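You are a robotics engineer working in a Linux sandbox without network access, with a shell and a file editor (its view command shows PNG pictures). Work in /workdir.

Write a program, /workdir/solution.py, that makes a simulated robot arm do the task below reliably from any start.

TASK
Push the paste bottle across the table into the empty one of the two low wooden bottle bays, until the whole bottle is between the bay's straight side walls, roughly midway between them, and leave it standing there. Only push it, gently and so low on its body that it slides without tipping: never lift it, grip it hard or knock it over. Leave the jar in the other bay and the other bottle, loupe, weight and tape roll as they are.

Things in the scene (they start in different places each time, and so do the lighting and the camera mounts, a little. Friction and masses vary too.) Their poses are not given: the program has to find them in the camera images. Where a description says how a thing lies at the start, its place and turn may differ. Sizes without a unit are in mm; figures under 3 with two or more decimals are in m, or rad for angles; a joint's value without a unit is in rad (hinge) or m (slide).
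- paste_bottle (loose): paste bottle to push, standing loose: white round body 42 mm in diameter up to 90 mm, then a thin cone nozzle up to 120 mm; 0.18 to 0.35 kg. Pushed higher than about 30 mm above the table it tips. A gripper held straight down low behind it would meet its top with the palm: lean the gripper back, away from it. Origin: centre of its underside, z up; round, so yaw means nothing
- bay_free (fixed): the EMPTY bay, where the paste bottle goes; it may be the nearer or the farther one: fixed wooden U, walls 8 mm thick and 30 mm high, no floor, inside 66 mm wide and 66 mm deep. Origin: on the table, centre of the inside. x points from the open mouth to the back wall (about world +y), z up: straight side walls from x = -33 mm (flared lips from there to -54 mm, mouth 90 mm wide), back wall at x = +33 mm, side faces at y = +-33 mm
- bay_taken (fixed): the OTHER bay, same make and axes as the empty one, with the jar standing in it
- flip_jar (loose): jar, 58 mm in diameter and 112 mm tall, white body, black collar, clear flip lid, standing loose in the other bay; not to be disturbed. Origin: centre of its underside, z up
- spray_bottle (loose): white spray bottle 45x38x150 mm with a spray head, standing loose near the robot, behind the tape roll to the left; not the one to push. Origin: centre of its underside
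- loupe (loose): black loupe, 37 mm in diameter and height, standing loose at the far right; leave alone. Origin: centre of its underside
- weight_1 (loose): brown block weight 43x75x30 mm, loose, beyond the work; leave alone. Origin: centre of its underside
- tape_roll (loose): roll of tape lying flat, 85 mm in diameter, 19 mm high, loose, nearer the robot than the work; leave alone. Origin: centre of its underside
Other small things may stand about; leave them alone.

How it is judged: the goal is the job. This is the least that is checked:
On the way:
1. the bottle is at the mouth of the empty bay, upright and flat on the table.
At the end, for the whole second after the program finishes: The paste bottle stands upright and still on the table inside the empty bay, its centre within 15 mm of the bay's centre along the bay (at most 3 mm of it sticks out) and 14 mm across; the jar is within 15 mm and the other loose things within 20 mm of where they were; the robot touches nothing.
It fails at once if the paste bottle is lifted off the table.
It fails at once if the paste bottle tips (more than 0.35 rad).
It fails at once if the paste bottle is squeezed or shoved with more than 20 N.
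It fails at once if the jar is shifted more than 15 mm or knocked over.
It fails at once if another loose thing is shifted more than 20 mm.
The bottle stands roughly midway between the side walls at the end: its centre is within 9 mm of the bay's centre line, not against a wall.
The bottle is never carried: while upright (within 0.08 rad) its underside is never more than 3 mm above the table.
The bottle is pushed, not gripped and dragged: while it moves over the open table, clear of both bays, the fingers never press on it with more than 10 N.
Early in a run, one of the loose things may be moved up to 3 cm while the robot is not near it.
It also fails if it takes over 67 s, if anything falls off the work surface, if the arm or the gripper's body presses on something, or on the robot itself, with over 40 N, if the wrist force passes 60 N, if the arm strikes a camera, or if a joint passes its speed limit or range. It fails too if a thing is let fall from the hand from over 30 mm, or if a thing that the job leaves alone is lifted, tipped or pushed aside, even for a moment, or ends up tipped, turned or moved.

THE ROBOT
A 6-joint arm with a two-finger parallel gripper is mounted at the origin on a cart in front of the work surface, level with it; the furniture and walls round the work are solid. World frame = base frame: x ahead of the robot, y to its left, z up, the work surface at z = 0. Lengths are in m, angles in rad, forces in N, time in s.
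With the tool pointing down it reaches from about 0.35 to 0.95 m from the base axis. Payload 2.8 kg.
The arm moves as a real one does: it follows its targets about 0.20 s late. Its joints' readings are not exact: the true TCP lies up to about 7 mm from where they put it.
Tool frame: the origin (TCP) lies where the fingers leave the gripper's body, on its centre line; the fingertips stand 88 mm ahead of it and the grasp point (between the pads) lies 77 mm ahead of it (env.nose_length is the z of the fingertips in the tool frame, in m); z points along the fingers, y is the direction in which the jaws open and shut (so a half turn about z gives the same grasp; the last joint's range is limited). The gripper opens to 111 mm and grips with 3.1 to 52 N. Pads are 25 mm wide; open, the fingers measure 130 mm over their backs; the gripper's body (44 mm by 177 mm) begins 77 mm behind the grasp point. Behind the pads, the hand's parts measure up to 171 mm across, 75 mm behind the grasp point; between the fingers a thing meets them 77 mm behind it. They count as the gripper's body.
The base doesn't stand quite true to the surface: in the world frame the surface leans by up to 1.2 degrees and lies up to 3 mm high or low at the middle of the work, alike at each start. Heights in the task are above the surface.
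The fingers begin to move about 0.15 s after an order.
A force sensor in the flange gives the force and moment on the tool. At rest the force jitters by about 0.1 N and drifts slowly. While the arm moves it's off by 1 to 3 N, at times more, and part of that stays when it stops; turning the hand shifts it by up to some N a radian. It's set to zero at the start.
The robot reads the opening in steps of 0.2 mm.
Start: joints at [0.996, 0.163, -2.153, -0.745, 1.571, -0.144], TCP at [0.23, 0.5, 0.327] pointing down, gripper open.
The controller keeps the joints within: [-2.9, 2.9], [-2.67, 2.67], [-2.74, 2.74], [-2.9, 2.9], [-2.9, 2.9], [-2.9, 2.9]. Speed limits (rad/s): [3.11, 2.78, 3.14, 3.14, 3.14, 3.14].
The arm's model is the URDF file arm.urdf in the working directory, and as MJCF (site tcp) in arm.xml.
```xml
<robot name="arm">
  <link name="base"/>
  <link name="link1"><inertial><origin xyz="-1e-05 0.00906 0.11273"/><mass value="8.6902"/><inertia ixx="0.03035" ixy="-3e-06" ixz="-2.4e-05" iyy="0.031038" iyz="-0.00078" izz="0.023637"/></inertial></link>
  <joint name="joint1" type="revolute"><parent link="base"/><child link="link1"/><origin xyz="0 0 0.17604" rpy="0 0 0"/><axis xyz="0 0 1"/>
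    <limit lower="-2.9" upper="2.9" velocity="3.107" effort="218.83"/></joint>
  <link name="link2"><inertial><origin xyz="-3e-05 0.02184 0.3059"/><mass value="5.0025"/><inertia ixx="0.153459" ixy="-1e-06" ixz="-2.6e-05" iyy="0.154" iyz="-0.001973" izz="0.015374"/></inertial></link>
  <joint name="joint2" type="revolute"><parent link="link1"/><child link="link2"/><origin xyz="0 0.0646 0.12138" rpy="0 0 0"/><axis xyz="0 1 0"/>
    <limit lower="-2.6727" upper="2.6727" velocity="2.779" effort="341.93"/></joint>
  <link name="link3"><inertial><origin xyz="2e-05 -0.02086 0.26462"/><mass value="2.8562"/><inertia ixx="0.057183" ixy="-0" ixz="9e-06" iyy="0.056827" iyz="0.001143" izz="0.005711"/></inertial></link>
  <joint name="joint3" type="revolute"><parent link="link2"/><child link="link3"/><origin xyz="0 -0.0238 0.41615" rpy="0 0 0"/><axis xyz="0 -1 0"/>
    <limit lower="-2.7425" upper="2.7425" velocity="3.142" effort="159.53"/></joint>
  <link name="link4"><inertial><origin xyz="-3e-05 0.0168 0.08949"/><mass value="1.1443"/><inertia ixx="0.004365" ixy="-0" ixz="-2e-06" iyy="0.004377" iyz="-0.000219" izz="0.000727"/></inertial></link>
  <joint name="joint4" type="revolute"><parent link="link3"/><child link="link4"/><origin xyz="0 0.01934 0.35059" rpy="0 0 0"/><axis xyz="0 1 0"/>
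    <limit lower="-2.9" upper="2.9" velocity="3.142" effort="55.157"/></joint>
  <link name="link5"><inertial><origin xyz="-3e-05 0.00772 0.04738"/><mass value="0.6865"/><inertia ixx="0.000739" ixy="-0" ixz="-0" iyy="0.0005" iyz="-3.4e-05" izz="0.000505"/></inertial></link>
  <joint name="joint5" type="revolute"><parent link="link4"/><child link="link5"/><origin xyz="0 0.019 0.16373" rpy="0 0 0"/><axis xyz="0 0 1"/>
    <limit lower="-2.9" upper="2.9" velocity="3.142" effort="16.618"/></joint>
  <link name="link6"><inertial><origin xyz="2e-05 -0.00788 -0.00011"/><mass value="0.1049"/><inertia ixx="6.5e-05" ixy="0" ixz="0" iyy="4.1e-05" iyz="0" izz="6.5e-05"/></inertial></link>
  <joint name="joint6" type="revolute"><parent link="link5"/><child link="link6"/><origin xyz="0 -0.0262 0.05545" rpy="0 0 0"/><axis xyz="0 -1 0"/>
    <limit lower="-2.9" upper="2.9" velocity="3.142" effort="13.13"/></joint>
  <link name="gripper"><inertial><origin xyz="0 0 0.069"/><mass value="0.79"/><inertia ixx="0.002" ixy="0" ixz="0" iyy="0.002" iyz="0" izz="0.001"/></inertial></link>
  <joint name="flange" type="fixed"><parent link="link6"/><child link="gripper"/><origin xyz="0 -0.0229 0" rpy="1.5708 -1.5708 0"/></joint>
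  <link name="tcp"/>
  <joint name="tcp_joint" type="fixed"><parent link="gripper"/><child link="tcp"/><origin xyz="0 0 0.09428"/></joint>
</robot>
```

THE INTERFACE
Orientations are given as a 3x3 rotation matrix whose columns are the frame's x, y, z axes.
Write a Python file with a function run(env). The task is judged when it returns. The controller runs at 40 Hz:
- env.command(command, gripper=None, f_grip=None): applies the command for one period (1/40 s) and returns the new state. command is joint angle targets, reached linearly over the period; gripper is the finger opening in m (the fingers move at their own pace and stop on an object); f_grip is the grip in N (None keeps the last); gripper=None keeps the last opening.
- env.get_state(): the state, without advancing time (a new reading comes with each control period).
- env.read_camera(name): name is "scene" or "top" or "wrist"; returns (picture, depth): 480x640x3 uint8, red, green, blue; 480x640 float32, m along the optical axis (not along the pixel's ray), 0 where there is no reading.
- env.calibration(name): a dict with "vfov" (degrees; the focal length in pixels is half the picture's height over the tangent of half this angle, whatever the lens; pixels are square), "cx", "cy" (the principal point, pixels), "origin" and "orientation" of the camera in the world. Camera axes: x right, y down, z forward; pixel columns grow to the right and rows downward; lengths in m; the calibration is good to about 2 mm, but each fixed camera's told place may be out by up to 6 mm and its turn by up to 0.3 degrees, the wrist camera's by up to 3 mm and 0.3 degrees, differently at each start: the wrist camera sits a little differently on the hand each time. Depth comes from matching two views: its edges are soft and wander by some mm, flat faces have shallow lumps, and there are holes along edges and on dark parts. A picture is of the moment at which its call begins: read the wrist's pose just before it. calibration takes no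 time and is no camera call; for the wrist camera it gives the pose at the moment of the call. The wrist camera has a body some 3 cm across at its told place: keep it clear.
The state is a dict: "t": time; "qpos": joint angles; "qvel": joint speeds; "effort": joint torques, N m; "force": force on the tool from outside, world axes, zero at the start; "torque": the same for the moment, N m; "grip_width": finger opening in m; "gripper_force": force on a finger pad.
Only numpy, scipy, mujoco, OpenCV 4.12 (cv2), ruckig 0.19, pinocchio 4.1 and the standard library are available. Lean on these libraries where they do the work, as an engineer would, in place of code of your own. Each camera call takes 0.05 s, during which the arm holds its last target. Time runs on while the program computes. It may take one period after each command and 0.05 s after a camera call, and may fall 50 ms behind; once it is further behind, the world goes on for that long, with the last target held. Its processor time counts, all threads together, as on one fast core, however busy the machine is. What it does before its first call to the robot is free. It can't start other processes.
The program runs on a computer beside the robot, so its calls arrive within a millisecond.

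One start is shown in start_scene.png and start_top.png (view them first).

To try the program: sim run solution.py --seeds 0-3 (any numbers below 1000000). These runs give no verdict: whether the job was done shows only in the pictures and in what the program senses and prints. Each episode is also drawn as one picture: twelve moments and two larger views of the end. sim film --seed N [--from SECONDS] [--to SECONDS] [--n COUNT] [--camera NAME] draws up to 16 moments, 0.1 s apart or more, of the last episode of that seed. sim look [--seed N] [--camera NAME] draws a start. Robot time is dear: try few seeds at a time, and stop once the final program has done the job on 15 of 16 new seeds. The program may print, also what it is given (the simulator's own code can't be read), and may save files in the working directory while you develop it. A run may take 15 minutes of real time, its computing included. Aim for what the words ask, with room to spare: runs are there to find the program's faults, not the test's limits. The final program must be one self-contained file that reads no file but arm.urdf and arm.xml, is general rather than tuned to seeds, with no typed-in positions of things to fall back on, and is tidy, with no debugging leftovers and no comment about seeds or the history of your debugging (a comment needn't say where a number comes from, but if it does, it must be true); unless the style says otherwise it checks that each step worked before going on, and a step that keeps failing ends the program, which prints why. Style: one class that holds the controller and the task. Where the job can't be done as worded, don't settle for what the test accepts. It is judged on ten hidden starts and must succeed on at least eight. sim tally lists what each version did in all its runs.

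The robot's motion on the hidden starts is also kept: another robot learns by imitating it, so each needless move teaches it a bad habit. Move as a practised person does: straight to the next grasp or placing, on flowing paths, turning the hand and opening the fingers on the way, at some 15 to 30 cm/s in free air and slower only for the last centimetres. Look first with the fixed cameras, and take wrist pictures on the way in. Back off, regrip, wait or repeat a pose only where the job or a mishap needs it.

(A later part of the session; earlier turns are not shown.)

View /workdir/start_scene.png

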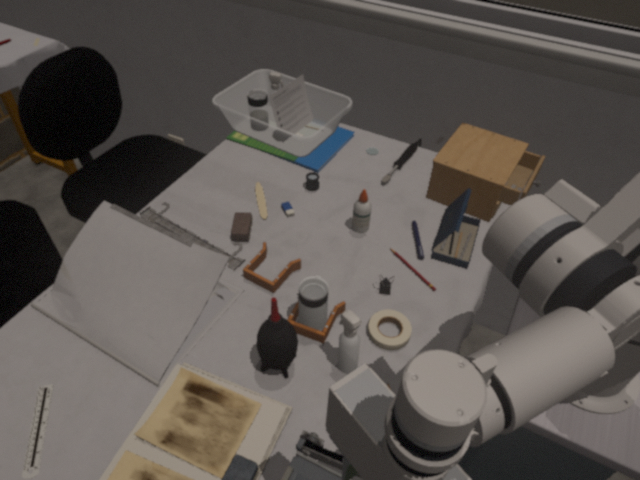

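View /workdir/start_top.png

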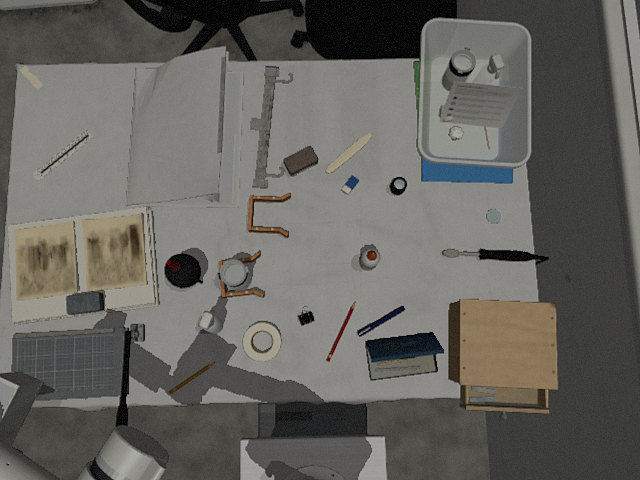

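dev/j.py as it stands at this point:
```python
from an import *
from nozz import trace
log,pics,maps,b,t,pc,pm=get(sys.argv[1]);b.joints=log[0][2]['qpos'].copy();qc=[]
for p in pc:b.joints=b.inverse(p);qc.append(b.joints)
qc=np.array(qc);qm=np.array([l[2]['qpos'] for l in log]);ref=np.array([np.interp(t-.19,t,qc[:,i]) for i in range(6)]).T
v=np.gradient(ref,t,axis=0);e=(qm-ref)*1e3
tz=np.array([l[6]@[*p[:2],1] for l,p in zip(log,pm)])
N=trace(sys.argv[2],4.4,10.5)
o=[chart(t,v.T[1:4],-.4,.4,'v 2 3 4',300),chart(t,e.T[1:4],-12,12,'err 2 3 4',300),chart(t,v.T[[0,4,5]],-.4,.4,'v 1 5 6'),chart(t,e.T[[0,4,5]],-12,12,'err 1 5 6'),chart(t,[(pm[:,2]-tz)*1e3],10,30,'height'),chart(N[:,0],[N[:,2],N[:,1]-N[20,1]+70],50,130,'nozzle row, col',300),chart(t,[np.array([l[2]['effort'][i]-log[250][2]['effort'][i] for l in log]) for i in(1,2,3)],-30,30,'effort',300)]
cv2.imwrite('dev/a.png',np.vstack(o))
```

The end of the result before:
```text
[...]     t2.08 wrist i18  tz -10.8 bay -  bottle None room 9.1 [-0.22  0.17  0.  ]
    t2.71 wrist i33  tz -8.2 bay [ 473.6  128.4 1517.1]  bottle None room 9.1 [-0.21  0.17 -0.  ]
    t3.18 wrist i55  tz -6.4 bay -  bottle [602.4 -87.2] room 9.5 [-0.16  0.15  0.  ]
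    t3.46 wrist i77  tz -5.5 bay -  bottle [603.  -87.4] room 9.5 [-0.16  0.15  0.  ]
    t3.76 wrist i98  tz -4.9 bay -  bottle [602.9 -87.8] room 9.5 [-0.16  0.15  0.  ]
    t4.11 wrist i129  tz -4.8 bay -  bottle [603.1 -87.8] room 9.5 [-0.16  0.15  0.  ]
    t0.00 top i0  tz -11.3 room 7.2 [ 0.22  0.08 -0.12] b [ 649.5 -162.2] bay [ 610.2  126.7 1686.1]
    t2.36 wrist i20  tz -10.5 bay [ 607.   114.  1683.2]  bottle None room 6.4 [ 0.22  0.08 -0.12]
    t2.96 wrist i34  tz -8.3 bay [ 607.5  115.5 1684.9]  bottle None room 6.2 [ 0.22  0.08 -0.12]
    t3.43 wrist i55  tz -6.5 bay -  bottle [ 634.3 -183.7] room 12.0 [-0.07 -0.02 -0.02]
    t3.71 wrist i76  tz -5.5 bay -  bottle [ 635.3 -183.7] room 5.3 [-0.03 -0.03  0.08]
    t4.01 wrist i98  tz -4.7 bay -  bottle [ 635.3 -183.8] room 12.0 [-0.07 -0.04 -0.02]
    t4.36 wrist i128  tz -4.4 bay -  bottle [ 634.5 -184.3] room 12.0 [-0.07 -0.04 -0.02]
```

```bash
cd /workdir; python dev/j.py 3224397 103; cp dev/a.png dev/c.png; python dev/an.py 3224397; grep -A14 "ID 3224397" dev/o.txt | cut -c1-130
```

View /workdir/dev/c.png

View /workdir/dev/a.png

```text
    ID 3224397
    t0.00 top i0 pose [ 0.233  0.508  0.238  1.14  -0.002  0.   ] tz -11.3 room 7.2 [ 0.22  0.08 -0.12] b [ 649.5 -162.2] bay [ 61
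    t2.36 wrist i20 pose [ 0.469  0.131  0.225  1.64   0.168 -0.058] tz -10.5 bay [ 607.   114.  1683.2] seat [0. 0.] bottle None 
    t2.96 wrist i34 pose [ 0.555 -0.017  0.208  1.919  0.262 -0.09 ] tz -8.3 bay [ 607.5  115.5 1684.9] seat [0. 0.] bottle None r
    t3.43 wrist i55 pose [ 0.624 -0.132  0.188  2.095  0.323 -0.111] tz -6.5 bay - seat [0. 0.] bottle [ 634.3 -183.7] room 12.0 [
    t3.71 wrist i76 pose [ 0.663 -0.195  0.167  2.161  0.345 -0.12 ] tz -5.5 bay - seat [0. 0.] bottle [ 635.3 -183.7] room 5.3 [-
    t4.01 wrist i98 pose [ 0.661 -0.245  0.111  1.955  0.363 -0.089] tz -4.7 bay - seat [0. 0.] bottle [ 635.3 -183.8] room 12.0 [
    t4.36 wrist i128 pose [ 0.635 -0.258  0.05   1.583  0.368 -0.006] tz -4.4 bay - seat [0. 0.] bottle [ 634.5 -184.3] room 12.0 
    t6.03 wrist i173 pose [ 0.632 -0.172  0.01   1.532  0.372 -0.018] tz -4.8 bottle [ 634.  -153.9] bay - seat [-0.9 -0.9]
    t6.81 wrist i190 pose [ 0.63  -0.104  0.012  1.599  0.37  -0.023] tz -5.4 bottle [631.2 -82.1] bay - seat [ 2.9 -1.7]
    t7.58 wrist i207 pose [ 0.623 -0.038  0.01   1.635  0.37  -0.023] tz -6.1 bottle [623.1 -18.3] bay - seat [ 0.2 -1.2]
    t8.26 wrist i223 pose [ 0.616  0.024  0.008  1.648  0.37  -0.023] tz -6.8 bottle [615.9  41.9] bay [ 608.2  113.2 1684.7] seat
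    t8.91 wrist i232 pose [ 0.612  0.064  0.006  1.648  0.37  -0.023] tz -7.2 bottle [611.6  82.4] bay [ 608.4  114.1 1684.8] seat
    t11.13 wrist i39 pose [ 0.611  0.047  0.079  1.649  0.37  -0.023] tz -7.7 bottle [608.4 114. ] bay [ 607.9  114.7 1680.9] seat
seed 100 drawn, picture: /workdir/pics/film_43_100.png
```

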